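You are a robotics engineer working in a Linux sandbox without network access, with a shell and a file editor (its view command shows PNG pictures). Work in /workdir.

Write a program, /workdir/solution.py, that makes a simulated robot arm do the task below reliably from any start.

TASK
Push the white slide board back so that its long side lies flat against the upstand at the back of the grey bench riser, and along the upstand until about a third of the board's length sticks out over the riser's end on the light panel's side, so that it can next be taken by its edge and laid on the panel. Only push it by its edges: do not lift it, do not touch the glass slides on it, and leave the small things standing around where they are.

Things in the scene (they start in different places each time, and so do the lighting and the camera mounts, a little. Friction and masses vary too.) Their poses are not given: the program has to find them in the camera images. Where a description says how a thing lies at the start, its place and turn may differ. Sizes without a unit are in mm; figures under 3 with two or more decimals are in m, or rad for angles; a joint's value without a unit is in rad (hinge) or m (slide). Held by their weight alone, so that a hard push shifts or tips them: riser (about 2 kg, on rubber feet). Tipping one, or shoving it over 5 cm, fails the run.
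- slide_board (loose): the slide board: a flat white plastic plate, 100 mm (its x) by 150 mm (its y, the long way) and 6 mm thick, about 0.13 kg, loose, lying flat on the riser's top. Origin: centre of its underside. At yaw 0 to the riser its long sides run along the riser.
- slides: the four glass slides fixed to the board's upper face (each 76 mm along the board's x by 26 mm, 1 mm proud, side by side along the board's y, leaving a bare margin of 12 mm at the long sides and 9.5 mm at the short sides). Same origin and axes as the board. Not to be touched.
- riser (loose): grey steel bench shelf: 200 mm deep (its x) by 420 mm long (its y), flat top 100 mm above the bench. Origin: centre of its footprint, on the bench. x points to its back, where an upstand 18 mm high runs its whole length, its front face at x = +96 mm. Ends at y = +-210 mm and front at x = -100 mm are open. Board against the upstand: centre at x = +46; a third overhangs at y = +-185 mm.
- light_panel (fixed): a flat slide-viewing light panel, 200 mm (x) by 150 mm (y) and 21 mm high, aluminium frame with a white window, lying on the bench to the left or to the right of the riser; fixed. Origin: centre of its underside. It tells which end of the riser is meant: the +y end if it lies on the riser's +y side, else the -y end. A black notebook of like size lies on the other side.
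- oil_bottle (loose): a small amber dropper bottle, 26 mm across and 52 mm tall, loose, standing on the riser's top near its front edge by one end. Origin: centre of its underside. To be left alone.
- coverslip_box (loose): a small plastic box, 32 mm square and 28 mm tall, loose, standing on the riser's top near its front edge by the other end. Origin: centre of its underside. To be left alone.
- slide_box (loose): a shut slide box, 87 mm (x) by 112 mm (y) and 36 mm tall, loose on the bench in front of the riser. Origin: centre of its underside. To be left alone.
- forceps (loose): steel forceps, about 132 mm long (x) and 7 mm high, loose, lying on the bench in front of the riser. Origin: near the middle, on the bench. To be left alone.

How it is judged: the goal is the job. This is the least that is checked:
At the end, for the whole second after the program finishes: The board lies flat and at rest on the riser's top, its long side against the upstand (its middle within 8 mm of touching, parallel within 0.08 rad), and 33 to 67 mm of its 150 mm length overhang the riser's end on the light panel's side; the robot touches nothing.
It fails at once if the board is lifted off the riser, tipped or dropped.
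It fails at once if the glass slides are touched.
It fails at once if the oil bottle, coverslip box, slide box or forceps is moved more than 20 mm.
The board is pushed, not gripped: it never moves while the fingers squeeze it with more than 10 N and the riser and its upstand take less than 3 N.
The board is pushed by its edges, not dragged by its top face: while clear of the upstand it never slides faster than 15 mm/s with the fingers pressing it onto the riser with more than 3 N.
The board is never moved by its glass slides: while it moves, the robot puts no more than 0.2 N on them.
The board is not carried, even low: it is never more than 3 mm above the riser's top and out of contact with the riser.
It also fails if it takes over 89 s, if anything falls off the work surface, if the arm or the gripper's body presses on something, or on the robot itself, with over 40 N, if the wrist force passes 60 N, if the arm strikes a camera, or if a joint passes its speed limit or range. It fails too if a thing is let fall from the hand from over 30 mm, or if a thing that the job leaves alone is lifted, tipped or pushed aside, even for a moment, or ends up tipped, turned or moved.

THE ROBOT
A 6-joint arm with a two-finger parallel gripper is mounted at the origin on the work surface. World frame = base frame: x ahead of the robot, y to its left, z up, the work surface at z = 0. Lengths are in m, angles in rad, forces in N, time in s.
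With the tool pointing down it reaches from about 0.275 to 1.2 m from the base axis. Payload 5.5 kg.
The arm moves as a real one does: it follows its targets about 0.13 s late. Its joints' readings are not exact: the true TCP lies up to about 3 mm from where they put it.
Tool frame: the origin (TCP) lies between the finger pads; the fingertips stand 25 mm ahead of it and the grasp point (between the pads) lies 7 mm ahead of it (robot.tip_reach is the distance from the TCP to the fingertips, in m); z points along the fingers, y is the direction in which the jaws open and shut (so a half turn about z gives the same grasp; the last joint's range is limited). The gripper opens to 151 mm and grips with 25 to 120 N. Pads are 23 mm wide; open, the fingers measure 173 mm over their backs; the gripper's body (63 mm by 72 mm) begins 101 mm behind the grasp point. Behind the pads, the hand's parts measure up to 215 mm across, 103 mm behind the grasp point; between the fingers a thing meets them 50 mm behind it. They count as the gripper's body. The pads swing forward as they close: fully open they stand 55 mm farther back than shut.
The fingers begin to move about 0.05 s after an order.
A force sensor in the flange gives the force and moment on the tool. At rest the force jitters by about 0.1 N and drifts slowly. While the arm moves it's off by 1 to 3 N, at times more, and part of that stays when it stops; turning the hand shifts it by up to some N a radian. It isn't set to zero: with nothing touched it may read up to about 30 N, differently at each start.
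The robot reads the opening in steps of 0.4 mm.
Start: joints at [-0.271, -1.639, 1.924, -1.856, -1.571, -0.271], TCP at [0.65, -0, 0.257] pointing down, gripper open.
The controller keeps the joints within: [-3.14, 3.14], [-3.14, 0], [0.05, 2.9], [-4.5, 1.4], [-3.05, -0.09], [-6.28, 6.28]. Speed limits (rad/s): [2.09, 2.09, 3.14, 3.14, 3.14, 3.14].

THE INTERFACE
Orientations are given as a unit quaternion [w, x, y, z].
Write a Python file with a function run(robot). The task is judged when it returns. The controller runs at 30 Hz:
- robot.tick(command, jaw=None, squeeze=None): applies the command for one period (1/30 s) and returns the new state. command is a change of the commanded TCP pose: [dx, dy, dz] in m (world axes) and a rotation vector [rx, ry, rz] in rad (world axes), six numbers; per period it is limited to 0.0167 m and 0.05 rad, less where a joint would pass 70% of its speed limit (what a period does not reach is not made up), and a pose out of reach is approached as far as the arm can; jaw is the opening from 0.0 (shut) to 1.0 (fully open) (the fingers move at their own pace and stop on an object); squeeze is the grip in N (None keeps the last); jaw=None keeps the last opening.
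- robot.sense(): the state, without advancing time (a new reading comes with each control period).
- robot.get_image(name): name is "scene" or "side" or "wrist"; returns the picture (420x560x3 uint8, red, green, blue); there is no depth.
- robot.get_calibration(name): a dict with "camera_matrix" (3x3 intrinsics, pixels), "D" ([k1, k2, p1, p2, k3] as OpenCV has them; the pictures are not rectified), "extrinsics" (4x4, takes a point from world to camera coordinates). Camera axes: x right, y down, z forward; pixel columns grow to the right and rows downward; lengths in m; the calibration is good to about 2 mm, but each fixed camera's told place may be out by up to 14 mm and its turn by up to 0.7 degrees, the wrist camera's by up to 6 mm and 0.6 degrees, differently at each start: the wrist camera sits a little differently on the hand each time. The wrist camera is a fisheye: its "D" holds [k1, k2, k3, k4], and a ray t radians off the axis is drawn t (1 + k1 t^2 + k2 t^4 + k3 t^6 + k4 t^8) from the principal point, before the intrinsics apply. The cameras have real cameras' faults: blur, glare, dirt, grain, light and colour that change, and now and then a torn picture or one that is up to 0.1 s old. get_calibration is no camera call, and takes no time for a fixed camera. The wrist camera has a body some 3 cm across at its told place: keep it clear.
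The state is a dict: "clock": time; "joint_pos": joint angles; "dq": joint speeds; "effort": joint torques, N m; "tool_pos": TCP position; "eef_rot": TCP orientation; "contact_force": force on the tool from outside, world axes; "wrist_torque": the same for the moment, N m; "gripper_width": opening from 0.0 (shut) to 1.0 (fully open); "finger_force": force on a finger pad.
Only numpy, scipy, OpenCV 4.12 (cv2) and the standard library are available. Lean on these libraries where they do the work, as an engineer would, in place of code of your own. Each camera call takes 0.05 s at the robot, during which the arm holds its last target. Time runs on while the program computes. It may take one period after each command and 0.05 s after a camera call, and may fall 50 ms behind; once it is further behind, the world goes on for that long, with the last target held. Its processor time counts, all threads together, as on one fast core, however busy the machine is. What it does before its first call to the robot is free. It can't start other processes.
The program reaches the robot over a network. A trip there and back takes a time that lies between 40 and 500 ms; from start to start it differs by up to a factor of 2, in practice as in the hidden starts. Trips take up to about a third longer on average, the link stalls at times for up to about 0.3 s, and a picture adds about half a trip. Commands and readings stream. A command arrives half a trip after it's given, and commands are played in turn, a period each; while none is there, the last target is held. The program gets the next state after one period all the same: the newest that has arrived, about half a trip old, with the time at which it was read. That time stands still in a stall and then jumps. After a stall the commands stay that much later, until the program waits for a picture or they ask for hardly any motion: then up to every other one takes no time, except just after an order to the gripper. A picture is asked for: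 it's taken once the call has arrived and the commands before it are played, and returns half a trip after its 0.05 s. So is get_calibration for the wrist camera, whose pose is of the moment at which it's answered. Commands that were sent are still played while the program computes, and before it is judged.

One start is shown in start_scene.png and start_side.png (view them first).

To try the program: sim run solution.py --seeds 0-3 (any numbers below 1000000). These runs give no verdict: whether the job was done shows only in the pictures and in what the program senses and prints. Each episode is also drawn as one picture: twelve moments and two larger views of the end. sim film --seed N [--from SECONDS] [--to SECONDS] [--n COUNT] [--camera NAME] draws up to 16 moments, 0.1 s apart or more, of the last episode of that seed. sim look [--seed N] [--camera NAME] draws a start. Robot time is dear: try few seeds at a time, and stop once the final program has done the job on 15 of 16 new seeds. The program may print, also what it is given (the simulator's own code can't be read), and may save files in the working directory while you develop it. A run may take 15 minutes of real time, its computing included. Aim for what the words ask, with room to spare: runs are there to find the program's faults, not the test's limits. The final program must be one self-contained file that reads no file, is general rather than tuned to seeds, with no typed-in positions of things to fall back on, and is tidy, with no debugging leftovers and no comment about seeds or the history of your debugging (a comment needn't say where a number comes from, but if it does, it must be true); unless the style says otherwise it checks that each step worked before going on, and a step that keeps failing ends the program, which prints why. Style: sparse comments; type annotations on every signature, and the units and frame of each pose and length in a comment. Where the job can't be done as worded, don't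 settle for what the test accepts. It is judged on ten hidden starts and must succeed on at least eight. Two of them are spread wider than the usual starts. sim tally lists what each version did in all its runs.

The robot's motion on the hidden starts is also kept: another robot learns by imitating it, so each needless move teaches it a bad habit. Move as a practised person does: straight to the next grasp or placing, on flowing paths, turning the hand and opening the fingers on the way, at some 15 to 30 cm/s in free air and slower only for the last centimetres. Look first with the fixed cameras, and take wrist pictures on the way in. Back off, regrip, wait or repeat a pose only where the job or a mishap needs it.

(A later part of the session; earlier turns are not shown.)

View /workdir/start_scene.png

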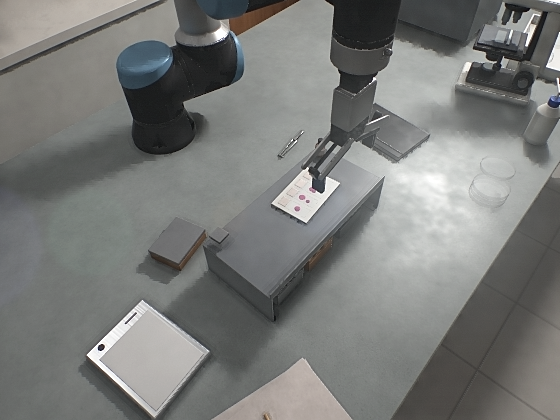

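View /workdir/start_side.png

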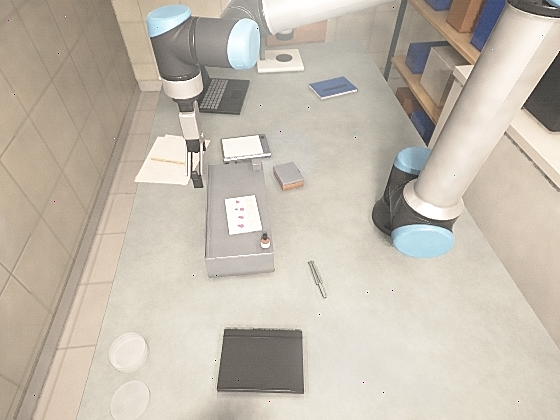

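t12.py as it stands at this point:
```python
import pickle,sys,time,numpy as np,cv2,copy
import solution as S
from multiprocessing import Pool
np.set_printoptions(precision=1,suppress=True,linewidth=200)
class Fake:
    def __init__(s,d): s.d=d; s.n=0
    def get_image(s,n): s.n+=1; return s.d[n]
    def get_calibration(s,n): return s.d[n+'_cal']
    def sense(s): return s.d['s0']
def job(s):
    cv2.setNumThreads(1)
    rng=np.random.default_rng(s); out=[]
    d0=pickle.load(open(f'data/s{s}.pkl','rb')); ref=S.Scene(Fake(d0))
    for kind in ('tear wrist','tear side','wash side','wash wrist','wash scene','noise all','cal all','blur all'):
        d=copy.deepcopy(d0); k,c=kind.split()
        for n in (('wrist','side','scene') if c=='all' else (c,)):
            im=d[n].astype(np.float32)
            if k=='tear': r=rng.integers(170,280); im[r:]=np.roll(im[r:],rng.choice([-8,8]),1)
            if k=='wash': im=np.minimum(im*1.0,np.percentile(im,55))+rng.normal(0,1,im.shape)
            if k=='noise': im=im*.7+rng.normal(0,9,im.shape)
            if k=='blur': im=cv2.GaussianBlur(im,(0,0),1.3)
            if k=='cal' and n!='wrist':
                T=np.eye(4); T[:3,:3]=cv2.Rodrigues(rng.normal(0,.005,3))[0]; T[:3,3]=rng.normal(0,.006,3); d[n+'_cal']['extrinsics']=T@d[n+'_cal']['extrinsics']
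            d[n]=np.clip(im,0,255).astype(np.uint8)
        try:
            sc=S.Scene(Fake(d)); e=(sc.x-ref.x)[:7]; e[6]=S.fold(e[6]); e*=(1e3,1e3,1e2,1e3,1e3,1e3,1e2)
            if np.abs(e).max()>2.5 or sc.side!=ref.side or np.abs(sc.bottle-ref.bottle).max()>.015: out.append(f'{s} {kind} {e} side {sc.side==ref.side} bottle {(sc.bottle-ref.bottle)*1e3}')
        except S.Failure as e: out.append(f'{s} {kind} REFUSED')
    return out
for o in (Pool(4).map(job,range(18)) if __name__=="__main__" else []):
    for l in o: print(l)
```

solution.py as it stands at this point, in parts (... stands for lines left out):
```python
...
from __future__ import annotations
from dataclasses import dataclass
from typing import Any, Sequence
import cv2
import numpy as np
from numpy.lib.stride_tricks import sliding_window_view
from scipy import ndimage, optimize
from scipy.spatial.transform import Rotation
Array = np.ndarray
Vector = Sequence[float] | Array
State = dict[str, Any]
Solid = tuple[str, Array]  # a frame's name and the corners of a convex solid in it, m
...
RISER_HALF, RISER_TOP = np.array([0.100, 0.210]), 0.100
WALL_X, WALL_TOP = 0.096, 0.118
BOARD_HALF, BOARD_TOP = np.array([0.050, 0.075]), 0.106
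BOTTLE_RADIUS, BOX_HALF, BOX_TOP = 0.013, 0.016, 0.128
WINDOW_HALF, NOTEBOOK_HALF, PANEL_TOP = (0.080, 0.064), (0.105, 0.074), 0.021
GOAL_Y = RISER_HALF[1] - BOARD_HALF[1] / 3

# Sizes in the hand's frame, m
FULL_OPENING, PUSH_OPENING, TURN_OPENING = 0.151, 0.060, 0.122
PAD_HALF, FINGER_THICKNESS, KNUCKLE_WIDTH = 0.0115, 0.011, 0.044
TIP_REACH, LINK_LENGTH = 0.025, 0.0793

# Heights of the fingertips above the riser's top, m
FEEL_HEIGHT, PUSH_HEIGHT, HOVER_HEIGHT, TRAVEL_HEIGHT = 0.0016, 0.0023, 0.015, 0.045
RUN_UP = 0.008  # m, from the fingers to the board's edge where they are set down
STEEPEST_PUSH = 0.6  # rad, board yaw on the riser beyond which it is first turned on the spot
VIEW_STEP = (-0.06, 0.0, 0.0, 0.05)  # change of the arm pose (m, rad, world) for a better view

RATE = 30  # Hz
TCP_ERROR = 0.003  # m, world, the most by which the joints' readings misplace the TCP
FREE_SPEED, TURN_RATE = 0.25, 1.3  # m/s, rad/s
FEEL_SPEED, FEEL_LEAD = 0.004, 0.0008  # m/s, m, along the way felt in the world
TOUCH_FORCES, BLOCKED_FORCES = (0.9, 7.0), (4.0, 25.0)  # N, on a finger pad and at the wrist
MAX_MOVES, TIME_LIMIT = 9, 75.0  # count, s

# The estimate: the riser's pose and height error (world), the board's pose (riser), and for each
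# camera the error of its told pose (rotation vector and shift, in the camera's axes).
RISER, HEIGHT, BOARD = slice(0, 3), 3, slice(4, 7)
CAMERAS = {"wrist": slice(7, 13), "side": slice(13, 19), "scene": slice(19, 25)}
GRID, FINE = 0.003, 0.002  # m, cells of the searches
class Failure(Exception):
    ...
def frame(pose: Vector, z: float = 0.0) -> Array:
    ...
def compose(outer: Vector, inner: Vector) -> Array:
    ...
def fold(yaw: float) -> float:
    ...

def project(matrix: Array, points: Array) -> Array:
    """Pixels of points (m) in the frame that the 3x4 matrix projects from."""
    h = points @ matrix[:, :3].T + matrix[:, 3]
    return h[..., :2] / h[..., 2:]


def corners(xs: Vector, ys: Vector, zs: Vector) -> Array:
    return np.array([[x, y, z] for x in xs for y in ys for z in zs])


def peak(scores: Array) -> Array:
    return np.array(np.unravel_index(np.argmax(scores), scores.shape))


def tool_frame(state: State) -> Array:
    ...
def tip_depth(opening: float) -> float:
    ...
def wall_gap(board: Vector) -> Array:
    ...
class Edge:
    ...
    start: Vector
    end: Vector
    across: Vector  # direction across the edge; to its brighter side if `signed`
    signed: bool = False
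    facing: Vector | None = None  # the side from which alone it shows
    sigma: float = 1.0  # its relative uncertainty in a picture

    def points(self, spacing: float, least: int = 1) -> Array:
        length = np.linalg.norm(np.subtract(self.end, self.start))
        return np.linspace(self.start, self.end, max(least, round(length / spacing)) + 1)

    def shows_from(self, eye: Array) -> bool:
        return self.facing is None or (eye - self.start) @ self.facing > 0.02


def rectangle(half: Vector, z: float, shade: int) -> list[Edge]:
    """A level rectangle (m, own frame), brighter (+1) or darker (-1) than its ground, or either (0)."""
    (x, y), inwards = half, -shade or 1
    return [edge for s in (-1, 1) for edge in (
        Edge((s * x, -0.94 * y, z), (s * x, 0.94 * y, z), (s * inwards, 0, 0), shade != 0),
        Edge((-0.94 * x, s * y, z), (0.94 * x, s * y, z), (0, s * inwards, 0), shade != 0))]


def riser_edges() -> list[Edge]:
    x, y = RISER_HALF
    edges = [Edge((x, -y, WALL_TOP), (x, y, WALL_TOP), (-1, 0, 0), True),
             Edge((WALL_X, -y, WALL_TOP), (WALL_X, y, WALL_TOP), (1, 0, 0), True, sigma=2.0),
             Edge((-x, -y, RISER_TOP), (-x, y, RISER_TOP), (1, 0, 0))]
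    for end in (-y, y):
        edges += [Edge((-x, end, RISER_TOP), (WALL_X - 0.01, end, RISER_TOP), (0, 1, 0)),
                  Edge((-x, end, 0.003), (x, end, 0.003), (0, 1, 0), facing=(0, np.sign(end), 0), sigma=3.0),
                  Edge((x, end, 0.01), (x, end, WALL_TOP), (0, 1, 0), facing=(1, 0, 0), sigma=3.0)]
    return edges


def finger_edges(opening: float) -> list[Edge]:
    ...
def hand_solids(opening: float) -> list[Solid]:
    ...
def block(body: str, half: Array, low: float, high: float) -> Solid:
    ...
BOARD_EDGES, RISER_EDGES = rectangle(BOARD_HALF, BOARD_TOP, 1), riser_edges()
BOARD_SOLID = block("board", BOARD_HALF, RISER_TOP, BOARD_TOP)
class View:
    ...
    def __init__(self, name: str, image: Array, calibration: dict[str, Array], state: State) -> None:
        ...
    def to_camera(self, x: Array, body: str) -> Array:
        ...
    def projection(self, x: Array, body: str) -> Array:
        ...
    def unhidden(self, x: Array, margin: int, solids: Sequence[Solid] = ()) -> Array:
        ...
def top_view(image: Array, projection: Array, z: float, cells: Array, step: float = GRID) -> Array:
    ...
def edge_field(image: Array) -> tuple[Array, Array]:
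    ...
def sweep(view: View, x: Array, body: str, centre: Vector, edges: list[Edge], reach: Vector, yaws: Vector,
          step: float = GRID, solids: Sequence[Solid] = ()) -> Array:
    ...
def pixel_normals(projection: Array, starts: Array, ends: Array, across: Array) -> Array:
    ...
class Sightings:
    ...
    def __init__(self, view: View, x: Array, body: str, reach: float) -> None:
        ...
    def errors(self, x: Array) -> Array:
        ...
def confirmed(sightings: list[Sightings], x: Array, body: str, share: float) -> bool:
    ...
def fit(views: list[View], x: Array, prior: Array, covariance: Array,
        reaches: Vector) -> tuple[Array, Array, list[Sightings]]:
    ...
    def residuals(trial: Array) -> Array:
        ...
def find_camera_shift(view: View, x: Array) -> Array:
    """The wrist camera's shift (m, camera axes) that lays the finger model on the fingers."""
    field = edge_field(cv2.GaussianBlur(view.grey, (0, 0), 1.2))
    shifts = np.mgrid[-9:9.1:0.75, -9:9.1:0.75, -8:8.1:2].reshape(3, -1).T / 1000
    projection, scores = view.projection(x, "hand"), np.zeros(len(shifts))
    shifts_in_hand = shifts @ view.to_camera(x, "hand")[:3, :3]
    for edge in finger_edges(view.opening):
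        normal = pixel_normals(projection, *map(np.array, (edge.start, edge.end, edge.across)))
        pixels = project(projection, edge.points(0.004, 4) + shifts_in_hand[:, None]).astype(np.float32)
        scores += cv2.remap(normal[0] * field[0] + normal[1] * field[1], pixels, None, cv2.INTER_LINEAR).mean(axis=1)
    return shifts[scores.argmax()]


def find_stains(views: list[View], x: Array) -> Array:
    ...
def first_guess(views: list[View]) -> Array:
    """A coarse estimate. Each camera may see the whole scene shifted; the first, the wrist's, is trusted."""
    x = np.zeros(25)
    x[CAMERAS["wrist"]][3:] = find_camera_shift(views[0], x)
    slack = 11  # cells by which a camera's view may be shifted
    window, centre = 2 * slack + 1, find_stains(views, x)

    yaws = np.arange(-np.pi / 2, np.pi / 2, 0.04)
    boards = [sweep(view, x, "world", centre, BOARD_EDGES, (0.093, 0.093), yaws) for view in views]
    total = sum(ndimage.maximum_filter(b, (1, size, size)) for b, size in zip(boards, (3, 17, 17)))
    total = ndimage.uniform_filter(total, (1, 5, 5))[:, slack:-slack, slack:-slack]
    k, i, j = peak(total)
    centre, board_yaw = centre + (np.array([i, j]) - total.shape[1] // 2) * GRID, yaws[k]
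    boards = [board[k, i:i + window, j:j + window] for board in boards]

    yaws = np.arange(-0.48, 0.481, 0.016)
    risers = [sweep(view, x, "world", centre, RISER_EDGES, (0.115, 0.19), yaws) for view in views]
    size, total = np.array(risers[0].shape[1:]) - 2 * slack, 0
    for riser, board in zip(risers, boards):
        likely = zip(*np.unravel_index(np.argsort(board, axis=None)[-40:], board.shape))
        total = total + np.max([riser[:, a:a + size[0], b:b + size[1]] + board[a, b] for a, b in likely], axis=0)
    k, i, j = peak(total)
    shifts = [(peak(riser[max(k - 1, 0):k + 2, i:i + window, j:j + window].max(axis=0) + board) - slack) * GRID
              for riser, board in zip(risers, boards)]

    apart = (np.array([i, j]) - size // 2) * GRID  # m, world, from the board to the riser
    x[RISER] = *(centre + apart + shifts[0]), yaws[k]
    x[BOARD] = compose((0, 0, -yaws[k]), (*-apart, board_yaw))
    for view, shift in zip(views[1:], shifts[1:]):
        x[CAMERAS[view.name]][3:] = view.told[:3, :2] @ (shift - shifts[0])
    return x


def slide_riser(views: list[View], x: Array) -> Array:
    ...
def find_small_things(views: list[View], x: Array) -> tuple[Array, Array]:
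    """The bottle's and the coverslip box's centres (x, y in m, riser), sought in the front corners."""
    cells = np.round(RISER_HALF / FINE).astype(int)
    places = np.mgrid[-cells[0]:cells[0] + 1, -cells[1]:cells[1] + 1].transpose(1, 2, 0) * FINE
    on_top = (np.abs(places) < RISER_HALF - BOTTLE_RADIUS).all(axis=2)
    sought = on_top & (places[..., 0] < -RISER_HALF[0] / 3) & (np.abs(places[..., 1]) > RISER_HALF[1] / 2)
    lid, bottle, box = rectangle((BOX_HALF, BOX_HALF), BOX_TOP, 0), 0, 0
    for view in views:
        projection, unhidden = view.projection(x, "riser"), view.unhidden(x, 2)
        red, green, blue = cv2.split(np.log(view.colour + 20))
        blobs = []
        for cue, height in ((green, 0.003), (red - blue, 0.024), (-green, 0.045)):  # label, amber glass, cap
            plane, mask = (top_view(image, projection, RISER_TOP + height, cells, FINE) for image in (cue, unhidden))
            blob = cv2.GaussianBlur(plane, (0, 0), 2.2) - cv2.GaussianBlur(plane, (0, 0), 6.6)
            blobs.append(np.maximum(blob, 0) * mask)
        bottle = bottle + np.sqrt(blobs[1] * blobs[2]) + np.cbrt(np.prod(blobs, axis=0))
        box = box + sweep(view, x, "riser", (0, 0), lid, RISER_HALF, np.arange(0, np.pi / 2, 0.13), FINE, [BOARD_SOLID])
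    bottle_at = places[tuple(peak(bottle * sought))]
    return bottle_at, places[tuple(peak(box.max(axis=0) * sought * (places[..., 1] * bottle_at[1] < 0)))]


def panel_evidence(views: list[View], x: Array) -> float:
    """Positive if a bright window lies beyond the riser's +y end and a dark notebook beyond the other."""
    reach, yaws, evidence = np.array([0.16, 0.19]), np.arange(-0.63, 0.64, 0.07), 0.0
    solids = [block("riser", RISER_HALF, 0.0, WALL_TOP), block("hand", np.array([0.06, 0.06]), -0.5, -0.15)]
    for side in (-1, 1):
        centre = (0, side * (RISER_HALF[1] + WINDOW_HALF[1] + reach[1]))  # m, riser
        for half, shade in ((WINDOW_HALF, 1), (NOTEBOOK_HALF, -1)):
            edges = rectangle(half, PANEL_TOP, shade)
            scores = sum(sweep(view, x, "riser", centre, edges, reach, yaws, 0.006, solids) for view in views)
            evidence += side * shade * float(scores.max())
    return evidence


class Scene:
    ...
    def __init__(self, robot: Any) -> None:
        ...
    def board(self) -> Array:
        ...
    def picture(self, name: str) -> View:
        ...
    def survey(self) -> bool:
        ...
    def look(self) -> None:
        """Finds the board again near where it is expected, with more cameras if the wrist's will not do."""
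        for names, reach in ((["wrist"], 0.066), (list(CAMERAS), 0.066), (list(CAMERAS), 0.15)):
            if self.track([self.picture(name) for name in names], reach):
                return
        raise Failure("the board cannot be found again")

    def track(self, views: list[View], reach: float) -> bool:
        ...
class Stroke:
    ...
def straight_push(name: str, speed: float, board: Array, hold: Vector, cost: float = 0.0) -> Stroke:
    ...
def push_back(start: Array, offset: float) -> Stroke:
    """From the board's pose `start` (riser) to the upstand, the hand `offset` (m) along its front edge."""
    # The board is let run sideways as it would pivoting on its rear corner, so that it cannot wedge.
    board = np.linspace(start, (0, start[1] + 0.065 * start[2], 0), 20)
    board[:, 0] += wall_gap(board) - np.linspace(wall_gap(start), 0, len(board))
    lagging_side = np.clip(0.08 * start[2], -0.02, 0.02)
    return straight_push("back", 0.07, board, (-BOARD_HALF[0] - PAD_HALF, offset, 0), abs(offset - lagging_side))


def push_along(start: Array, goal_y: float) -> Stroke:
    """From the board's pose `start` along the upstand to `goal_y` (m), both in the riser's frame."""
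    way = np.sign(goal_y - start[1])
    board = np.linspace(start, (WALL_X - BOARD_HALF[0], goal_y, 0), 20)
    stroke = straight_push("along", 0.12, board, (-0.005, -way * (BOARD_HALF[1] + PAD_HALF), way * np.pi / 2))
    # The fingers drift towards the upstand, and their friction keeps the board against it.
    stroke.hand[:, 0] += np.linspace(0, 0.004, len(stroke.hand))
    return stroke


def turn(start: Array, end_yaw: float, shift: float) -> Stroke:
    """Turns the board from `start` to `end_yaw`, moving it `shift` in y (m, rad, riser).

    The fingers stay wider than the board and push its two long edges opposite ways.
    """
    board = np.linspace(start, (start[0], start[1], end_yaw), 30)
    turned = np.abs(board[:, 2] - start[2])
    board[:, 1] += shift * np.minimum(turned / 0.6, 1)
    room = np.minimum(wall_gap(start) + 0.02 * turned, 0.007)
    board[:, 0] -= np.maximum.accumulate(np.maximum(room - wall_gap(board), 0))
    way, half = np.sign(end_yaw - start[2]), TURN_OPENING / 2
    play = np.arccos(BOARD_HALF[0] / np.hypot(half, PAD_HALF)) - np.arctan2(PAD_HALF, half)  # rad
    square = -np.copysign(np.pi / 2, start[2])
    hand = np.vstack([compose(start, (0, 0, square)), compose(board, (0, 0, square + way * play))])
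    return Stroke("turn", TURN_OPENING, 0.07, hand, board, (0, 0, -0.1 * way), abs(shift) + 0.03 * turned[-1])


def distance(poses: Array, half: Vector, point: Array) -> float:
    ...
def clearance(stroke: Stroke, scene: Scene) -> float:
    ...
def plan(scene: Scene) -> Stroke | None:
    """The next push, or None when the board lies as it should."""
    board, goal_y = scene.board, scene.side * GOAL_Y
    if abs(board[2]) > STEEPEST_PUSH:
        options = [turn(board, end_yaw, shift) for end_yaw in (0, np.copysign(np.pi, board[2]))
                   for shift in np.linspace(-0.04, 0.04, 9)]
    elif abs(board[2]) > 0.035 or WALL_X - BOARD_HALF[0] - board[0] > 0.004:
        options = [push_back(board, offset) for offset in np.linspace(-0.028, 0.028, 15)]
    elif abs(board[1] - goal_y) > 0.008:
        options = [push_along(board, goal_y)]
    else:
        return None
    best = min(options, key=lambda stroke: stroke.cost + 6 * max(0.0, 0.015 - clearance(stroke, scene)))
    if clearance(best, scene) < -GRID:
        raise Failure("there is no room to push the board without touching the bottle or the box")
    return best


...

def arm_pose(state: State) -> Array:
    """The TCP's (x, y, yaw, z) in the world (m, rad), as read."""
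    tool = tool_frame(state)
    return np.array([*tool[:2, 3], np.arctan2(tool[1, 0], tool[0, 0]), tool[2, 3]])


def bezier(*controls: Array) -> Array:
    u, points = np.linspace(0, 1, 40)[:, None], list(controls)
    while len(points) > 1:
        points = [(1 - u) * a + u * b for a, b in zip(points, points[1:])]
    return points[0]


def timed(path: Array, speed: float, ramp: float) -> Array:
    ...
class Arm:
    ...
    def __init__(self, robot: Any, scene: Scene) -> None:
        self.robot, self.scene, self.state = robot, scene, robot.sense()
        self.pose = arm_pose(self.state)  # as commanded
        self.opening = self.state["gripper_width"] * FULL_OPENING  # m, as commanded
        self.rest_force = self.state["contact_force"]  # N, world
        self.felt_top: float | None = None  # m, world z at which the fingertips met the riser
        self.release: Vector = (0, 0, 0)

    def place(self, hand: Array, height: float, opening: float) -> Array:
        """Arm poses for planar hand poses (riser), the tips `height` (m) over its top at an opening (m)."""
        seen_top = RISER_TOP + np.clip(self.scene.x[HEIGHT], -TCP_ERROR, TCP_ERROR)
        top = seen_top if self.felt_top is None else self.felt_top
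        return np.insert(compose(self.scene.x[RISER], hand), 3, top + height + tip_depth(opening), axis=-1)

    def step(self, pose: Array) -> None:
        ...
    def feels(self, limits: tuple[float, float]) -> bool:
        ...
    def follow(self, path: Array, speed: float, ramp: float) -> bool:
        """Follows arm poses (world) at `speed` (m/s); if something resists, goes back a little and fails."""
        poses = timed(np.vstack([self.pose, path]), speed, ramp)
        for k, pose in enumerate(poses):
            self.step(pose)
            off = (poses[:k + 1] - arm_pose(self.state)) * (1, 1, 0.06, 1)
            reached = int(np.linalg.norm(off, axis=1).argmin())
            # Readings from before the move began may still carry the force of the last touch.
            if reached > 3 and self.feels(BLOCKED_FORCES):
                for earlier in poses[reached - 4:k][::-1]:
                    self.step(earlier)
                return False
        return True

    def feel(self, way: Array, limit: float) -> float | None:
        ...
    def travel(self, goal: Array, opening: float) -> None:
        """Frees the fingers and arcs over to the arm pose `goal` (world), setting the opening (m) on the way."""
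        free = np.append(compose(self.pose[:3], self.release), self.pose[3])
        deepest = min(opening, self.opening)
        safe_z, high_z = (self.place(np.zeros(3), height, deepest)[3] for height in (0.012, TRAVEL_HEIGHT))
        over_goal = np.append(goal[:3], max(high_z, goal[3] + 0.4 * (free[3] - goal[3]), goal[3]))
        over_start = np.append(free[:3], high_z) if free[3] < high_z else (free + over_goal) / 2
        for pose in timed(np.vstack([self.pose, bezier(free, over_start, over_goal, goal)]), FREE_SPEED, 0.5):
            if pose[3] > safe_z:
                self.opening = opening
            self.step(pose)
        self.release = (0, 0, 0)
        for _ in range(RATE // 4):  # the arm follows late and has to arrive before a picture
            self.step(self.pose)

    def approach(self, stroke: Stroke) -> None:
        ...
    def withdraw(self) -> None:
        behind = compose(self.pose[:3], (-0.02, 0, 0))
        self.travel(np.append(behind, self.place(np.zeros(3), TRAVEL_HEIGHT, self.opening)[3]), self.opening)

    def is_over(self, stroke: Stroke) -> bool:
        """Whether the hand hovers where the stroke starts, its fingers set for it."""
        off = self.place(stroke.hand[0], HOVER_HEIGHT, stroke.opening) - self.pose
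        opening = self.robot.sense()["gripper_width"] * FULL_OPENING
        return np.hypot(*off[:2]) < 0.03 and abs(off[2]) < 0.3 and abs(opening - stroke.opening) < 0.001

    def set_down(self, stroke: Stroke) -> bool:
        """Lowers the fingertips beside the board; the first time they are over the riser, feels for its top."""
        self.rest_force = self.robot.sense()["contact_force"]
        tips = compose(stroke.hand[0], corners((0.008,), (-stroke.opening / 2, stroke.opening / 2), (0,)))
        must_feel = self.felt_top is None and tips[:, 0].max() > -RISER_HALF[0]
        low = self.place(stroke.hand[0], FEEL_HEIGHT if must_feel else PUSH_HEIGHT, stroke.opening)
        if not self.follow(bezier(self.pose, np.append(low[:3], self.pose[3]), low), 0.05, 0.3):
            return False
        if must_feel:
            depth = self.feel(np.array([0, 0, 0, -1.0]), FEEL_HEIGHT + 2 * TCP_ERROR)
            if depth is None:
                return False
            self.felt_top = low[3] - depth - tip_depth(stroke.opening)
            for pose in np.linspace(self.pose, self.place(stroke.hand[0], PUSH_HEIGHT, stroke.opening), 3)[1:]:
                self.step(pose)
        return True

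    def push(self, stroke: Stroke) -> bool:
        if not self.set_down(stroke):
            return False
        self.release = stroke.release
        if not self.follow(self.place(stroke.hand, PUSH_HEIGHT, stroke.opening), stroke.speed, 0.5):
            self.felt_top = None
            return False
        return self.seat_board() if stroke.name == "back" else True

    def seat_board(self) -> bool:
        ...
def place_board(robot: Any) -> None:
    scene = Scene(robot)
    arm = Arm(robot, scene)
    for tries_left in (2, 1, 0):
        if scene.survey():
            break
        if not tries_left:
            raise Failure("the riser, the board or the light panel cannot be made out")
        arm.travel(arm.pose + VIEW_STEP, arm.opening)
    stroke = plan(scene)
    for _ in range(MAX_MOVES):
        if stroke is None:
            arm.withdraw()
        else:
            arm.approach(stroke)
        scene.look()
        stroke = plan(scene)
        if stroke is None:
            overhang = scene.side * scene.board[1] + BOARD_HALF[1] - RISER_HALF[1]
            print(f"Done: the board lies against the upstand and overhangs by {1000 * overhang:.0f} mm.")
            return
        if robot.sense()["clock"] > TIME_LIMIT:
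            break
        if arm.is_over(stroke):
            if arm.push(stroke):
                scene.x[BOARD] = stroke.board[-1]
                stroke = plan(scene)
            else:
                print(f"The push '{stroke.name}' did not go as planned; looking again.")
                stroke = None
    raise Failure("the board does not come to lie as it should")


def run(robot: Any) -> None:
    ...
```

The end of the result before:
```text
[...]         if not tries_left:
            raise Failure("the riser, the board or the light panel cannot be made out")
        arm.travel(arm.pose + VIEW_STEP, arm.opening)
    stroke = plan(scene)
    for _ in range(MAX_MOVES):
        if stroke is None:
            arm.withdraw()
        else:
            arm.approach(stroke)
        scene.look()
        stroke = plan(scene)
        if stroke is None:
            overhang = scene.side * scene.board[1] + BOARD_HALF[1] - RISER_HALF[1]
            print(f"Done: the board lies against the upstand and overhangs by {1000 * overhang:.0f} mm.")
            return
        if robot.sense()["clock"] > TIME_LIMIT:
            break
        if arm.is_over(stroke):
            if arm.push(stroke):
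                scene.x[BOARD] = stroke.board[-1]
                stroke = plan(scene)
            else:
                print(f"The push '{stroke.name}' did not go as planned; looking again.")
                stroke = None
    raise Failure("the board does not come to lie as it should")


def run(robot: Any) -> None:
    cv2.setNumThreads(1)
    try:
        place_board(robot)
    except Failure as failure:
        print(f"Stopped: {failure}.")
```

```bash
cd /workdir; python3 - <<'E'
s=open('solution.py').read()
def R(a,b):
    global s
    assert s.count(a)==1,(s.count(a),a); s=s.replace(a,b)
R("(0.9, 7.0)","(0.9, 12.0)")
a=s.index("    def set_down(");b=s.index("    def push(")
s=s[:a]+'''    def set_down(self, stroke: Stroke) -> bool:
        """Lowers the fingertips beside the board; the first time they are over the riser, feels for its top."""
        self.rest_force = self.robot.sense()["contact_force"]
        half = stroke.opening / 2
        tips = compose(stroke.hand[0], corners((0.7 * PAD_HALF,), (-half, half), (0,)))[:, :2]  # m, riser
        must_feel = self.felt_top is None and (np.abs(tips) < RISER_HALF).all(axis=1).any()
        low = self.place(stroke.hand[0], FEEL_HEIGHT if must_feel else PUSH_HEIGHT, stroke.opening)
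        if not self.follow(bezier(self.pose, np.append(low[:3], self.pose[3]), low), 0.05, 0.3):
            return False
        if not must_feel:
            return True
        depth = self.feel(np.array([0, 0, 0, -1.0]), FEEL_HEIGHT + 2 * TCP_ERROR)
        top = np.inf if depth is None else low[3] - depth - tip_depth(stroke.opening)  # m, world z
        if abs(top - RISER_TOP) > 1.5 * TCP_ERROR:
            return False
        self.felt_top = top
        for pose in np.linspace(self.pose, self.place(stroke.hand[0], PUSH_HEIGHT, stroke.opening), 3)[1:]:
            self.step(pose)
        return True

'''+s[b:]
open('solution.py','w').write(s)
E
cat > pert.py <<'E'

_plan0=plan; _n=[0]
def plan(sc):
    _n[0]+=1
    if _n[0]<=2:
        b=sc.board; s=np.sign(b[2]); y=np.sign(sc.bottle[1])*TARGET_Y
        if abs(b[2])<1: 
            b=b.copy()
        st=turn(b,s*TARGET_YAW,float(np.clip(y-b[1],-.04,.04)))
        print('   PERTURB',st.board[-1]*1e3,'clear',round(clearance(st,sc)*1e3)); return st
    return _plan0(sc)
E
cat solution.py tail.py > dev.py; (cat dev.py pert.py; echo "TARGET_YAW=0.58;TARGET_Y=.07") > devp.py; sim run devp.py --seeds 8,13;  (cat dev.py pert.py; echo "TARGET_YAW=0.75;TARGET_Y=.07") > devp2.py; sim run devp2.py --seeds 2
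```

```bash
cd /workdir; sleep 2; sim run dev.py --seeds 100-105
```

```text
seed 8: ran (20.67 s, 0.76 s of it while the program computed)
  peaks (forces smoothed over 0.04 s; joint_speed as a share of its limit): {'wrist_N': 15.18, 'joint_speed': 0.42}
  printed:
     1.95 seen True [535.6  99.1  75.6   0.9 -13.6 -13.7 388.3] side -1 [ -76. -184.] [-78. 184.]
       PERTURB [-13.6 -26.5 580. ] clear 51
     3.92 travel F [-3.1  9.4 -0.6] ff 0.0
     4.50 seen True [536.   99.4  80.7   1.3 -12.8 -11.3 385.3] side -1 [ -76. -184.] [-78. 184.]
       PERTURB [-12.8 -24.3 580. ] clear 54
     5.07 follow True F [-0.6  0.6  0.8] ff 0.0
     5.77 FEEL 0.73 vision h 1.26
     6.90 follow True F [ 0.2 -3.8 -0.5] ff 0.2
     8.77 travel F [ 8.  -9.8 -0.4] ff 0.2
     9.26 seen True [536.7  99.5  77.    1.9 -14.6 -23.4 580.4] side -1 [ -76. -184.] [-78. 184.]
     9.81 follow True F [ 0.  -0.7  1.1] ff 0.0
    11.88 follow True F [-5.1  0.3  0.4] ff 0.2
    12.47 FEEL 0.56 vision h 1.89
    14.54 travel F [-8.5 12.7 -0.5] ff 3.1
    15.04 seen True [537.5  99.5  77.2   1.6  47.   15.   -0.8] side -1 [ -76. -184.] [-78. 184.]
    15.57 follow True F [-0.6  0.5  0.6] ff 0.0
    17.77 follow True F [-0.7  2.4 -0.4] ff 0.4
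    18.71 travel F [-0.4  0.6 -1.9] ff 0.2
    19.25 seen True [ 536.5  101.3   72.4    1.7   47.  -185.7    4.5] side -1 [ -76. -184.] [-78. 184.]
    Done: the board lies against the upstand and overhangs by 51 mm.
    r286484
seed 13: ran (21.83 s, 1.09 s of it while the program computed)
  peaks (forces smoothed over 0.04 s; joint_speed as a share of its limit): {'wrist_N': 14.59, 'joint_speed': 0.41}
  printed:
     2.62 seen True [ 629.8   -8.5  -56.9    2.   -11.4   40.4 -214. ] side 1 [-64. 186.] [ -66. -186.]
       PERTURB [ -11.4   58.4 -580. ] clear 20
     4.56 travel F [ 2.  -5.   0.6] ff 0.0
     5.18 seen True [ 631.2   -9.   -55.2    2.1  -10.9   41.  -212.8] side 1 [-64. 186.] [ -66. -186.]
       PERTURB [ -10.9   58.7 -580. ] clear 20
     5.75 follow True F [ 0.3 -0.4  0.2] ff 0.0
     6.94 FEEL 1.26 vision h 2.09
     8.22 follow True F [-2.5 -0.3  0.6] ff 0.4
    10.08 travel F [-2.1  6.9  0.3] ff 0.2
    10.70 seen True [ 631.4   -6.4  -56.3    1.8  -12.5   55.2 -577.9] side 1 [-64. 186.] [ -66. -186.]
    11.24 follow True F [-0.3 -0.3 -0.5] ff 0.0
    13.28 follow True F [-2.1 -2.4  0.5] ff 0.2
    13.60 FEEL -0.88 vision h 1.81
    15.68 travel F [-13.3   1.6   8.3] ff 5.9
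    16.31 seen True [630.9  -6.1 -58.    0.5  45.2  16.8   6.9] side 1 [-64. 186.] [ -66. -186.]
    16.84 follow True F [ 0.2 -0.   0.8] ff 0.0
    18.80 follow True F [ 0.2 -2.1  0.5] ff 0.4
    19.74 travel F [ 0.6 -0.5  1.9] ff 0.2
    20.37 seen True [631.1  -8.7 -55.6   0.1  46.  186.7  -3. ] side 1 [-64. 186.] [ -66. -186.]
    Done: the board lies against the upstand and overhangs by 52 mm.
    r321279
seed 8 drawn, picture: /workdir/pics/film_29_8.png
seed 13 drawn, picture: /workdir/pics/film_29_13.png
2 run
seed 2: ran (25.8 s, 1.18 s of it while the program computed)
  peaks (forces smoothed over 0.04 s; joint_speed as a share of its limit): {'wrist_N': 14.17, 'joint_speed': 0.43}
  printed:
     2.42 seen True [ 546.7    1.5  -94.1    2.4   -2.7   27.4 -178.1] side -1 [-74. 188.] [ -76. -186.]
       PERTURB [  -2.7   65.6 -750. ] clear 23
     4.42 travel F [-2.4  3.2  1. ] ff 0.0
     4.98 seen True [ 547.8    1.6  -92.9    1.7   -2.7   27.9 -177.8] side -1 [-74. 188.] [ -76. -186.]
       PERTURB [  -2.7   66.1 -750. ] clear 23
     5.53 follow True F [-0.9 -0.   0.8] ff 0.0
     6.55 FEEL 1.13 vision h 1.75
     8.15 follow True F [ 0.7 -3.2 -0.1] ff 0.4
     9.31 travel F [ 1.  -3.1 -2.6] ff 0.3
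     9.87 seen True [ 547.7    2.4  -94.1    2.3   -4.2   63.3 -745.7] side -1 [-74. 188.] [ -76. -186.]
    10.43 follow True F [ 0.4 -0.4 -0.2] ff 0.0
    11.84 follow True F [-0.7  2.7  0.1] ff 0.1
    14.21 travel F [-1.7  2.  -3.4] ff 0.1
    14.81 seen True [548.    3.6 -92.1   2.1  -4.7  62.5  -9.9] side -1 [-74. 188.] [ -76. -186.]
    15.34 follow True F [0.1 0.2 0.7] ff 0.0
    16.67 follow True F [-3.3 -0.   0.8] ff 1.0
    17.07 FEEL -0.32 vision h 2.10
    19.13 travel F [-12.    0.5   8.1] ff 5.6
    19.71 seen True [548.2   4.2 -95.9   1.4  46.6  62.1   1.6] side -1 [-74. 188.] [ -76. -186.]
    20.24 follow True F [ 0.   0.6 -0.2] ff 0.0
    22.84 follow True F [ 0.   5.  -0.3] ff 1.1
    23.77 travel F [-0.   0.  -1.9] ff 0.3
    24.36 seen True [ 547.9    1.9  -97.5    1.6   46.2 -182.3    0.5] side -1 [-74. 188.] [ -76. -186.]
    Done: the board lies against the upstand and overhangs by 47 mm.
    r336874
seed 2 drawn, picture: /workdir/pics/film_30_2.png
1 run
```

```text
seed 100: ran (16.38 s, 1.12 s of it while the program computed)
  peaks (forces smoothed over 0.04 s; joint_speed as a share of its limit): {'wrist_N': 15.64, 'joint_speed': 0.44}
  printed:
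     2.28 seen True [ 468.5   14.5 -102.5    0.6   -6.3  -13.9 -553.1] side -1 [ -72. -182.] [-68. 182.]
     4.28 travel F [-4.1  1.2  0.6] ff 0.0
     4.83 seen True [ 469.5   15.6 -104.3    1.3   -6.7  -13.  -551.8] side -1 [ -72. -182.] [-68. 182.]
     5.40 follow True F [-0.5  0.6  0. ] ff 0.0
     6.43 FEEL 1.44 vision h 1.31
     8.43 follow True F [ 2.3 -0.3 -0.9] ff 0.1
     8.69 FEEL -0.76 vision h 1.31
    10.79 travel F [-6.8  4.1  6.8] ff 4.8
    11.29 seen True [ 470.8   15.5 -105.     1.3   46.   -47.5    1. ] side -1 [ -72. -182.] [-68. 182.]
    11.82 follow True F [-0.2 -0.1  0.5] ff 0.0
    13.53 follow True F [ 0.4  1.8 -0.3] ff 0.3
    14.46 travel F [ 0.3 -1.8 -1.5] ff 0.2
    14.97 seen True [ 470.2   15.8 -104.4    1.4   45.9 -184.5   -1.6] side -1 [ -72. -182.] [-68. 182.]
    Done: the board lies against the upstand and overhangs by 50 mm.
    r332016
seed 101: ran (14.32 s, 0.57 s of it while the program computed)
  peaks (forces smoothed over 0.04 s; joint_speed as a share of its limit): {'wrist_N': 13.11, 'joint_speed': 0.4}
  printed:
     1.79 seen True [ 568.2 -114.    27.8    2.    23.5   62.3 -183.7] side 1 [-64. 180.] [ -68. -184.]
     3.30 travel F [1.1 0.6 1.3] ff 0.0
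     3.68 seen True [ 568.2 -111.2   28.8    1.6   23.6   60.7 -185.6] side 1 [-64. 180.] [ -68. -184.]
     4.26 follow True F [-0.4 -0.5 -0.8] ff 0.0
     5.25 FEEL 1.32 vision h 1.61
     6.42 follow True F [-2.7  1.3 -0.5] ff 0.5
     6.83 FEEL 0.07 vision h 1.61
     8.88 travel F [-8.9  1.   4.6] ff 3.6
     9.28 seen True [ 568.4 -111.4   26.4    1.7   45.9   48.4    1.3] side 1 [-64. 180.] [ -68. -184.]
     9.82 follow True F [-0.4 -0.5  0.8] ff 0.0
    11.51 follow True F [-0.2 -1.7 -1.7] ff 0.3
    12.43 travel F [-0.6 -0.1 -2.5] ff 0.2
    12.91 seen True [ 569.2 -112.6   28.7    1.6   46.1  186.    -1.4] side 1 [-64. 180.] [ -68. -184.]
    Done: the board lies against the upstand and overhangs by 51 mm.
    r340772
seed 102: ran (15.16 s, 1.04 s of it while the program computed)
  peaks (forces smoothed over 0.04 s; joint_speed as a share of its limit): {'wrist_N': 16.37, 'joint_speed': 0.43}
  printed:
     2.08 seen True [561.2  52.2 -40.8   1.8   4.1 -19.1  50. ] side -1 [-60. 176.] [ -74. -178.]
     3.65 travel F [ 2.1 -0.9  0.7] ff 0.0
     4.10 seen True [562.9  53.5 -42.3   1.7   3.7 -18.6  52.1] side -1 [-60. 176.] [ -74. -178.]
     4.67 follow True F [0.1 0.6 0.7] ff 0.0
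     5.67 FEEL 1.44 vision h 1.65
     6.93 follow True F [-0.4  1.2  0.4] ff 0.3
     7.33 FEEL 0.02 vision h 1.65
     9.40 travel F [-7.   0.7  6.2] ff 3.8
     9.87 seen True [564.   54.9 -43.7   1.3  46.5 -15.8   1.9] side -1 [-60. 176.] [ -74. -178.]
    10.40 follow True F [-0.4  0.7  0.3] ff 0.0
    12.37 follow True F [ 0.3  1.7 -1.2] ff 0.2
    13.30 travel F [ 0.2  0.1 -2.2] ff 0.2
    13.74 seen True [ 563.4   54.6  -42.6    1.6   46.  -184.     0.7] side -1 [-60. 176.] [ -74. -178.]
    Done: the board lies against the upstand and overhangs by 49 mm.
    r316102
seed 103: ran (18.52 s, 0.97 s of it while the program computed)
  peaks (forces smoothed over 0.04 s; joint_speed as a share of its limit): {'wrist_N': 12.47, 'joint_speed': 0.39}
  printed:
     2.78 seen True [ 455.5   12.    87.3   -0.    -9.4  -58.1 -430.7] side 1 [-68. 180.] [ -66. -186.]
     4.78 travel F [-2.  -2.1 -0.9] ff 0.0
     5.52 seen True [ 455.7   12.7   90.7    0.3   -8.7  -58.3 -434.1] side 1 [-68. 180.] [ -66. -186.]
     6.06 follow True F [-1.  -0.   0.1] ff 0.0
     6.72 FEEL 0.52 vision h 0.31
     8.59 follow True F [-2.1  1.2  1.6] ff 0.2
     9.22 FEEL 0.27 vision h 0.31
    11.30 travel F [-6.8  1.5  4.3] ff 3.2
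    12.01 seen True [456.2  10.9  89.7  -0.1  46.3 -85.5   0.5] side 1 [-68. 180.] [ -66. -186.]
    12.55 follow True F [ 0.4 -0.1 -0.4] ff 0.0
    15.35 follow True F [-1.3 -1.3  0.3] ff 0.5
    16.30 travel F [-0.2  0.6 -2.3] ff 0.2
    17.03 seen True [457.   12.8  88.6  -0.2  46.3 182.6  -1.9] side 1 [-68. 180.] [ -66. -186.]
    Done: the board lies against the upstand and overhangs by 48 mm.
    r314595
seed 104: ran (16.32 s, 1.0 s of it while the program computed)
  peaks (forces smoothed over 0.04 s; joint_speed as a share of its limit): {'wrist_N': 17.54, 'joint_speed': 0.41}
  printed:
     2.27 seen True [659.1 -74.8 -85.9   2.2 -28.8  -1.4   8.9] side 1 [-66. 182.] [ -70. -178.]
     3.67 travel F [1.9 0.1 1. ] ff 0.0
     4.20 seen True [659.1 -74.7 -88.1   2.  -28.8  -1.2  11.3] side 1 [-66. 182.] [ -70. -178.]
     4.77 follow True F [-0.2 -0.4  1.1] ff 0.0
     6.03 FEEL 1.59 vision h 2.03
     7.77 follow True F [-0.6 -1.3  0.2] ff 0.2
     8.17 FEEL -0.17 vision h 2.03
    10.23 travel F [-7.8 -1.2  4.6] ff 3.8
    10.78 seen True [659.1 -74.8 -84.7   2.1  46.1  -2.1  -0.8] side 1 [-66. 182.] [ -70. -178.]
    11.32 follow True F [-0.6  0.2 -0.3] ff 0.0
    13.42 follow True F [-1.5 -1.3 -0.9] ff 0.3
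    14.35 travel F [ 0.1 -0.2 -2.1] ff 0.2
    14.88 seen True [660.1 -75.8 -83.5   2.   46.2 185.5  -3.2] side 1 [-66. 182.] [ -70. -178.]
    Done: the board lies against the upstand and overhangs by 51 mm.
    r293842
seed 105: ran (16.12 s, 0.95 s of it while the program computed)
  peaks (forces smoothed over 0.04 s; joint_speed as a share of its limit): {'wrist_N': 16.1, 'joint_speed': 0.41}
  printed:
     2.02 seen True [ 522.5   86.1    7.9    2.2  -15.   -15.8 -290.1] side 1 [ -66. -188.] [-68. 176.]
     3.83 travel F [ 2.6 -0.9  1.2] ff 0.0
     4.28 seen True [ 523.    87.     6.7    1.5  -15.2  -14.5 -286.6] side 1 [ -66. -188.] [-68. 176.]
     4.85 follow True F [-0.6 -0.4  1.2] ff 0.0
     5.82 FEEL 1.45 vision h 1.47
     7.55 follow True F [-1.8  0.4  2.2] ff 0.3
     7.88 FEEL -0.23 vision h 1.47
     9.95 travel F [-12.9   1.4   8.4] ff 5.1
    10.39 seen True [522.8  86.9   9.7   1.4  46.  -34.4  -0.2] side 1 [ -66. -188.] [-68. 176.]
    10.93 follow True F [ 0.1 -0.4 -0.5] ff 0.0
    13.30 follow True F [-0.1 -2.1 -0.8] ff 0.3
    14.23 travel F [ 0.8 -0.2 -2.1] ff 0.3
    14.72 seen True [524.3  86.3  10.8   1.9  46.2 184.4  -1. ] side 1 [ -66. -188.] [-68. 176.]
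    Done: the board lies against the upstand and overhangs by 49 mm.
    r319421
seed 100 drawn, picture: /workdir/pics/film_36_100.png
seed 101 drawn, picture: /workdir/pics/film_36_101.png
seed 102 drawn, picture: /workdir/pics/film_36_102.png
seed 103 drawn, picture: /workdir/pics/film_36_103.png
seed 104 drawn, picture: /workdir/pics/film_36_104.png
seed 105 drawn, picture: /workdir/pics/film_36_105.png
6 run
```

```bash
cd /workdir; cat > t15.py <<'E'
import numpy as np, solution as S, types
np.set_printoptions(precision=0,suppress=True)
rng=np.random.default_rng(0); out=[]
while len(out)<1500:
    th=rng.uniform(-.6,.6) if rng.random()<.75 else S.fold(np.pi/2+rng.uniform(-.4,.4))
    b=np.array([rng.uniform(-.035,.03),rng.uniform(-.11,.11),th]); g=S.wall_gap(b)
    if g<.005 or b[0]-(.096-b[0]-g)<-.105: continue
    s=rng.choice([-1,1]); bot=np.array([rng.uniform(-.08,-.06),s*rng.uniform(.172,.19)]); box=np.array([rng.uniform(-.08,-.06),-s*rng.uniform(.172,.19)])
    if S.distance(b[None],S.BOARD_HALF,bot)<.023 or S.distance(b[None],S.BOARD_HALF,box)<.03: continue
    sc=types.SimpleNamespace(board=b,side=rng.choice([-1,1]),bottle=bot,box=box); c=[]
    try:
        while (st:=S.plan(sc)) is not None:
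            c.append((S.clearance(st,sc),st.name)); sc.board=st.board[-1].copy(); sc.board[2]=S.fold(sc.board[2])
    except S.Failure: c.append((-.01,'fail'))
    out.append((min(c),b,bot))
out.sort(key=lambda o:o[0][0])
print(np.percentile([o[0][0]*1e3 for o in out],[0,.5,1,2,5,10,50]))
for o in out[:40:2]: print(round(o[0][0]*1e3),o[0][1],o[1]*1e3,o[2]*1e3)
E
timeout 200 python3 t15.py
```

```text
[-10. -10. -10.   2.   8.  14.  35.]
-10 fail [ -11.  -93. 1179.] [ -67. -177.]
-10 fail [   4.  109. -453.] [-61. 173.]
-10 fail [ -3. 106. 592.] [ -79. -188.]
-10 fail [ -15.  105. -553.] [ -60. -188.]
-10 fail [  -9. -107.  369.] [ -76. -177.]
-10 fail [ -19. -100.  526.] [ -67. -184.]
-10 fail [-12. -99. 367.] [ -70. -180.]
-10 fail [ -10.  105. -494.] [-65. 179.]
-10 fail [  -5.  101. -454.] [-67. 181.]
-2 back [  -1.  110. -353.] [-74. 176.]
-2 back [ -7. -98. 575.] [ -65. -178.]
-2 back [  -2.  -87. -582.] [-61. 186.]
-1 turn [  -6.  -81. 1232.] [ -63. -178.]
-1 turn [  -15.    87. -1252.] [-70. 183.]
2 back [ -4.  91. 448.] [ -65. -188.]
2 back [ -8. -89. 591.] [ -61. -183.]
2 back [ -0. -99. 559.] [ -63. -181.]
3 back [ -3. -86. 342.] [ -61. -172.]
3 back [-12. -80. 497.] [ -61. -175.]
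3 back [-20. -91. 423.] [ -64. -179.]
```

```bash
cd /workdir; python3 - <<'E'
s=open('solution.py').read()
def R(a,b):
    global s
    assert s.count(a)==1,(s.count(a),a); s=s.replace(a,b)
R("""    best = min(options, key=lambda stroke: stroke.cost + 6 * max(0.0, 0.015 - clearance(stroke, scene)))
    if clearance(best, scene) < -GRID:
        raise Failure("there is no room to push the board without touching the bottle or the box")
    return best
""","""    rooms = np.array([clearance(stroke, scene) for stroke in options])
    best = np.argmin([stroke.cost for stroke in options] + 6 * np.maximum(ROOM - rooms, 0))
    if rooms[best] < -GRID:
        raise Failure("there is no room to push the board without touching the bottle or the box")
    return options[best]
""")
R("elif abs(board[2]) > 0.035 or WALL_X - BOARD_HALF[0] - board[0] > 0.004:","elif abs(board[2]) > YAW_TOLERANCE or WALL_X - BOARD_HALF[0] - board[0] > GAP_TOLERANCE:")
R("abs(board[1] - goal_y) > 0.008:","abs(board[1] - goal_y) > GOAL_TOLERANCE:")
R("for shift in np.linspace(-0.04, 0.04, 9)]","for shift in np.linspace(-0.04, 0.04, 9)]  # m, riser y")
R("np.linspace(-0.028, 0.028, 15)]","np.linspace(-0.028, 0.028, 15)]  # m, board y")
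R("RUN_UP = 0.008  # m, from the fingers to the board's edge where they are set down\n","""RUN_UP = 0.008  # m, along the hand's x, from the fingers to the board's edge where they are set down
ROOM = 0.015  # m, level distance sought from the bottle and the box
GAP_TOLERANCE, GOAL_TOLERANCE, YAW_TOLERANCE = 0.004, 0.008, 0.035  # m, m, rad: the board's pose, riser
""")
R("STEEPEST_PUSH = 0.6  # rad, board yaw on the riser beyond","STEEPEST_PUSH = 0.6  # rad, the board's yaw on the riser beyond")
R("0.0016, 0.0023, 0.015, 0.045\n","0.0016, 0.0023, 0.015, 0.045\nCLEAR_HEIGHT = 0.012\n\n")
R("""        safe_z, high_z = (self.place(np.zeros(3), height, deepest)[3] for height in (0.012, TRAVEL_HEIGHT))""","""        safe_z, high_z = self.level(CLEAR_HEIGHT, deepest), self.level(TRAVEL_HEIGHT, deepest)""")
a=s.index("    def place(");b=s.index("    def step(")
s=s[:a]+'''    def level(self, height: float, opening: float) -> float:
        """The TCP's world z (m) that has the fingertips `height` (m) over the riser's top at an opening (m)."""
        seen_top = RISER_TOP + np.clip(self.scene.x[HEIGHT], -TCP_ERROR, TCP_ERROR)
        return (seen_top if self.felt_top is None else self.felt_top) + height + tip_depth(opening)

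    def place(self, hand: Array, height: float, opening: float) -> Array:
        """Arm poses (world) for planar hand poses (riser), the tips `height` (m) over its top at an opening (m)."""
        return np.insert(compose(self.scene.x[RISER], hand), 3, self.level(height, opening), axis=-1)

'''+s[b:]
R("""        behind = compose(self.pose[:3], (-0.02, 0, 0))
        self.travel(np.append(behind, self.place(np.zeros(3), TRAVEL_HEIGHT, self.opening)[3]), self.opening)""","""        behind = compose(self.pose[:3], (-0.02, 0, 0))  # planar pose, world
        self.travel(np.append(behind, self.level(TRAVEL_HEIGHT, self.opening)), self.opening)""")
R("pivoting on its rear corner, so that it cannot wedge.","pivoting on its rear corner, which keeps it from wedging.")
R("lagging_side = np.clip(0.08 * start[2], -0.02, 0.02)","lagging_side = np.clip(0.08 * start[2], -0.02, 0.02)  # m, board y")
R("np.linspace(0, 0.004, len(stroke.hand))","np.linspace(0, 0.004, len(stroke.hand))  # m, riser x")
R("room = np.minimum(wall_gap(start) + 0.02 * turned, 0.007)","room = np.minimum(wall_gap(start) + 0.02 * turned, 0.007)  # m, riser x, kept from the upstand")
R("self.release: Vector = (0, 0, 0)","self.release: Vector = (0, 0, 0)  # planar pose that frees the fingers, relative to the hand's")
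R("off = (poses[:k + 1] - arm_pose(self.state)) * (1, 1, 0.06, 1)","off = (poses[:k + 1] - arm_pose(self.state)) * (1, 1, TURN_OPENING / 2, 1)  # m, world")
R("""        \"\"\"Whether the hand hovers where the stroke starts, its fingers set for it.\"\"\"
        off = self.place(stroke.hand[0], HOVER_HEIGHT, stroke.opening) - self.pose
        opening = self.robot.sense()["gripper_width"] * FULL_OPENING
""","""        \"\"\"Whether the hand hovers where the stroke starts, its fingers set for it.\"\"\"
        off = self.place(stroke.hand[0], HOVER_HEIGHT, stroke.opening) - self.pose  # m, rad, world
        opening = self.robot.sense()["gripper_width"] * FULL_OPENING  # m
""")
R("def corners(xs: Vector, ys: Vector, zs: Vector) -> Array:\n","def corners(xs: Vector, ys: Vector, zs: Vector) -> Array:\n    \"\"\"All points (m) with these coordinates, in the frame they are given in.\"\"\"\n")
R("def riser_edges() -> list[Edge]:\n","def riser_edges() -> list[Edge]:\n    \"\"\"The upstand's bright top, the front edge and the end plates (m, riser).\"\"\"\n")
R("def bezier(*controls: Array) -> Array:\n","def bezier(*controls: Array) -> Array:\n    \"\"\"A smooth path of arm poses (m, rad, world) shaped by the control poses.\"\"\"\n")
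R("least: int = 1) -> Array:\n","least: int = 1) -> Array:\n        \"\"\"Points about `spacing` (m) apart that cut the edge into at least `least` pieces.\"\"\"\n")
R("eye: Array) -> bool:\n","eye: Array) -> bool:\n        \"\"\"Whether a camera at `eye` (m, the body's frame) has the edge's side towards it.\"\"\"\n")
R("reshape(3, -1).T / 1000","reshape(3, -1).T / 1000  # m, camera axes")
R("""    reach, yaws, evidence = np.array([0.16, 0.19]), np.arange(-0.63, 0.64, 0.07), 0.0
    solids = [block("riser", RISER_HALF, 0.0, WALL_TOP), block("hand", np.array([0.06, 0.06]), -0.5, -0.15)]
""","""    reach, yaws = np.array([0.16, 0.19]), np.arange(-0.63, 0.64, 0.07)  # m, rad, riser
    wrist = block("hand", np.array([0.06, 0.06]), -0.5, -0.15)  # m, hand
    solids, evidence = [block("riser", RISER_HALF, 0.0, WALL_TOP), wrist], 0.0
""")
R("    yaws = np.arange(-np.pi / 2, np.pi / 2, 0.04)\n    boards = [sweep(view, x, \"world\", centre, BOARD_EDGES, (0.093, 0.093), yaws)","    reach, yaws = (0.093, 0.093), np.arange(-np.pi / 2, np.pi / 2, 0.04)  # m, rad, world\n    boards = [sweep(view, x, \"world\", centre, BOARD_EDGES, reach, yaws)")
R("    yaws = np.arange(-0.48, 0.481, 0.016)\n    risers = [sweep(view, x, \"world\", centre, RISER_EDGES, (0.115, 0.19), yaws)","    reach, yaws = (0.115, 0.19), np.arange(-0.48, 0.481, 0.016)  # m, rad, world\n    risers = [sweep(view, x, \"world\", centre, RISER_EDGES, reach, yaws)")
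R("        for names, reach in ((","        # Each try: the cameras, and how far (m, riser) to search.\n        for names, reach in ((")
R("""        for cue, height in ((green, 0.003), (red - blue, 0.024), (-green, 0.045)):  # label, amber glass, cap
""","""        # The bottle's white label, amber shoulder and black cap, and their heights (m) over the riser's top
        for cue, height in ((green, 0.003), (red - blue, 0.024), (-green, 0.045)):
""")
R("scene.board[1] + BOARD_HALF[1] - RISER_HALF[1]\n","scene.board[1] + BOARD_HALF[1] - RISER_HALF[1]  # m, riser y\n")
open('solution.py','w').write(s)
E
awk 'length>120{print FILENAME": "FNR}' solution.py; wc -l solution.py; sed -n 1,70p solution.py
python3 - <<'E'
import ast
for n in ast.walk(ast.parse(open('/workdir/solution.py').read())):
    if isinstance(n,ast.Lambda): print('lambda',n.lineno)
    if isinstance(n,ast.FunctionDef) and (n.returns is None or any(a.annotation is None and a.arg!='self' for a in n.args.args)): print(n.name)
E
OMP_NUM_THREADS=1 timeout 200 python3 t12.py | grep -v "tear wrist"; timeout 100 python3 t15.py | head -1
```

```text
815 solution.py
"""Push the slide board back against the riser's upstand, then along it over the light panel's end.

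Edge models of the riser, the board and the fingertips are fitted to the pictures together with the
cameras' mounting errors. The board is pushed with two fingertips held just above the riser's top.

Lengths are in m, angles in rad, forces in N. A planar pose is (x, y, yaw). Frames:
  world  the robot's base, as its joint readings have it
  riser  centre of its footprint on the bench; x towards the upstand
  board  the riser's frame moved to the board's centre and yaw; z still counts from the bench
  hand   the tool frame; x towards the wrist camera, y along the jaws' travel, z along the fingers
"""
from __future__ import annotations

from dataclasses import dataclass
from typing import Any, Sequence

import cv2
import numpy as np
from numpy.lib.stride_tricks import sliding_window_view
from scipy import ndimage, optimize
from scipy.spatial.transform import Rotation

Array = np.ndarray
Vector = Sequence[float] | Array
State = dict[str, Any]
Solid = tuple[str, Array]  # a frame's name and the corners of a convex solid in it, m

# Sizes and heights in the riser's frame, m
RISER_HALF, RISER_TOP = np.array([0.100, 0.210]), 0.100
WALL_X, WALL_TOP = 0.096, 0.118
BOARD_HALF, BOARD_TOP = np.array([0.050, 0.075]), 0.106
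BOTTLE_RADIUS, BOX_HALF, BOX_TOP = 0.013, 0.016, 0.128
WINDOW_HALF, NOTEBOOK_HALF, PANEL_TOP = (0.080, 0.064), (0.105, 0.074), 0.021
GOAL_Y = RISER_HALF[1] - BOARD_HALF[1] / 3

# Sizes in the hand's frame, m
FULL_OPENING, PUSH_OPENING, TURN_OPENING = 0.151, 0.060, 0.122
PAD_HALF, FINGER_THICKNESS, KNUCKLE_WIDTH = 0.0115, 0.011, 0.044
TIP_REACH, LINK_LENGTH = 0.025, 0.0793

# Heights of the fingertips above the riser's top, m
FEEL_HEIGHT, PUSH_HEIGHT, HOVER_HEIGHT, TRAVEL_HEIGHT = 0.0016, 0.0023, 0.015, 0.045
CLEAR_HEIGHT = 0.012

RUN_UP = 0.008  # m, along the hand's x, from the fingers to the board's edge where they are set down
ROOM = 0.015  # m, level distance sought from the bottle and the box
GAP_TOLERANCE, GOAL_TOLERANCE, YAW_TOLERANCE = 0.004, 0.008, 0.035  # m, m, rad: the board's pose, riser
STEEPEST_PUSH = 0.6  # rad, the board's yaw on the riser beyond which it is first turned on the spot
VIEW_STEP = (-0.06, 0.0, 0.0, 0.05)  # change of the arm pose (m, rad, world) for a better view

RATE = 30  # Hz
TCP_ERROR = 0.003  # m, world, the most by which the joints' readings misplace the TCP
FREE_SPEED, TURN_RATE = 0.25, 1.3  # m/s, rad/s
FEEL_SPEED, FEEL_LEAD = 0.004, 0.0008  # m/s, m, along the way felt in the world
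TOUCH_FORCES, BLOCKED_FORCES = (0.9, 12.0), (4.0, 25.0)  # N, on a finger pad and at the wrist
MAX_MOVES, TIME_LIMIT = 9, 75.0  # count, s

# The estimate: the riser's pose and height error (world), the board's pose (riser), and for each
# camera the error of its told pose (rotation vector and shift, in the camera's axes).
RISER, HEIGHT, BOARD = slice(0, 3), 3, slice(4, 7)
CAMERAS = {"wrist": slice(7, 13), "side": slice(13, 19), "scene": slice(19, 25)}
GRID, FINE = 0.003, 0.002  # m, cells of the searches


class Failure(Exception):
    pass


# ---------------------------------------------------------------- geometry

[-10. -10. -10.   2.   8.  14.  35.]
```

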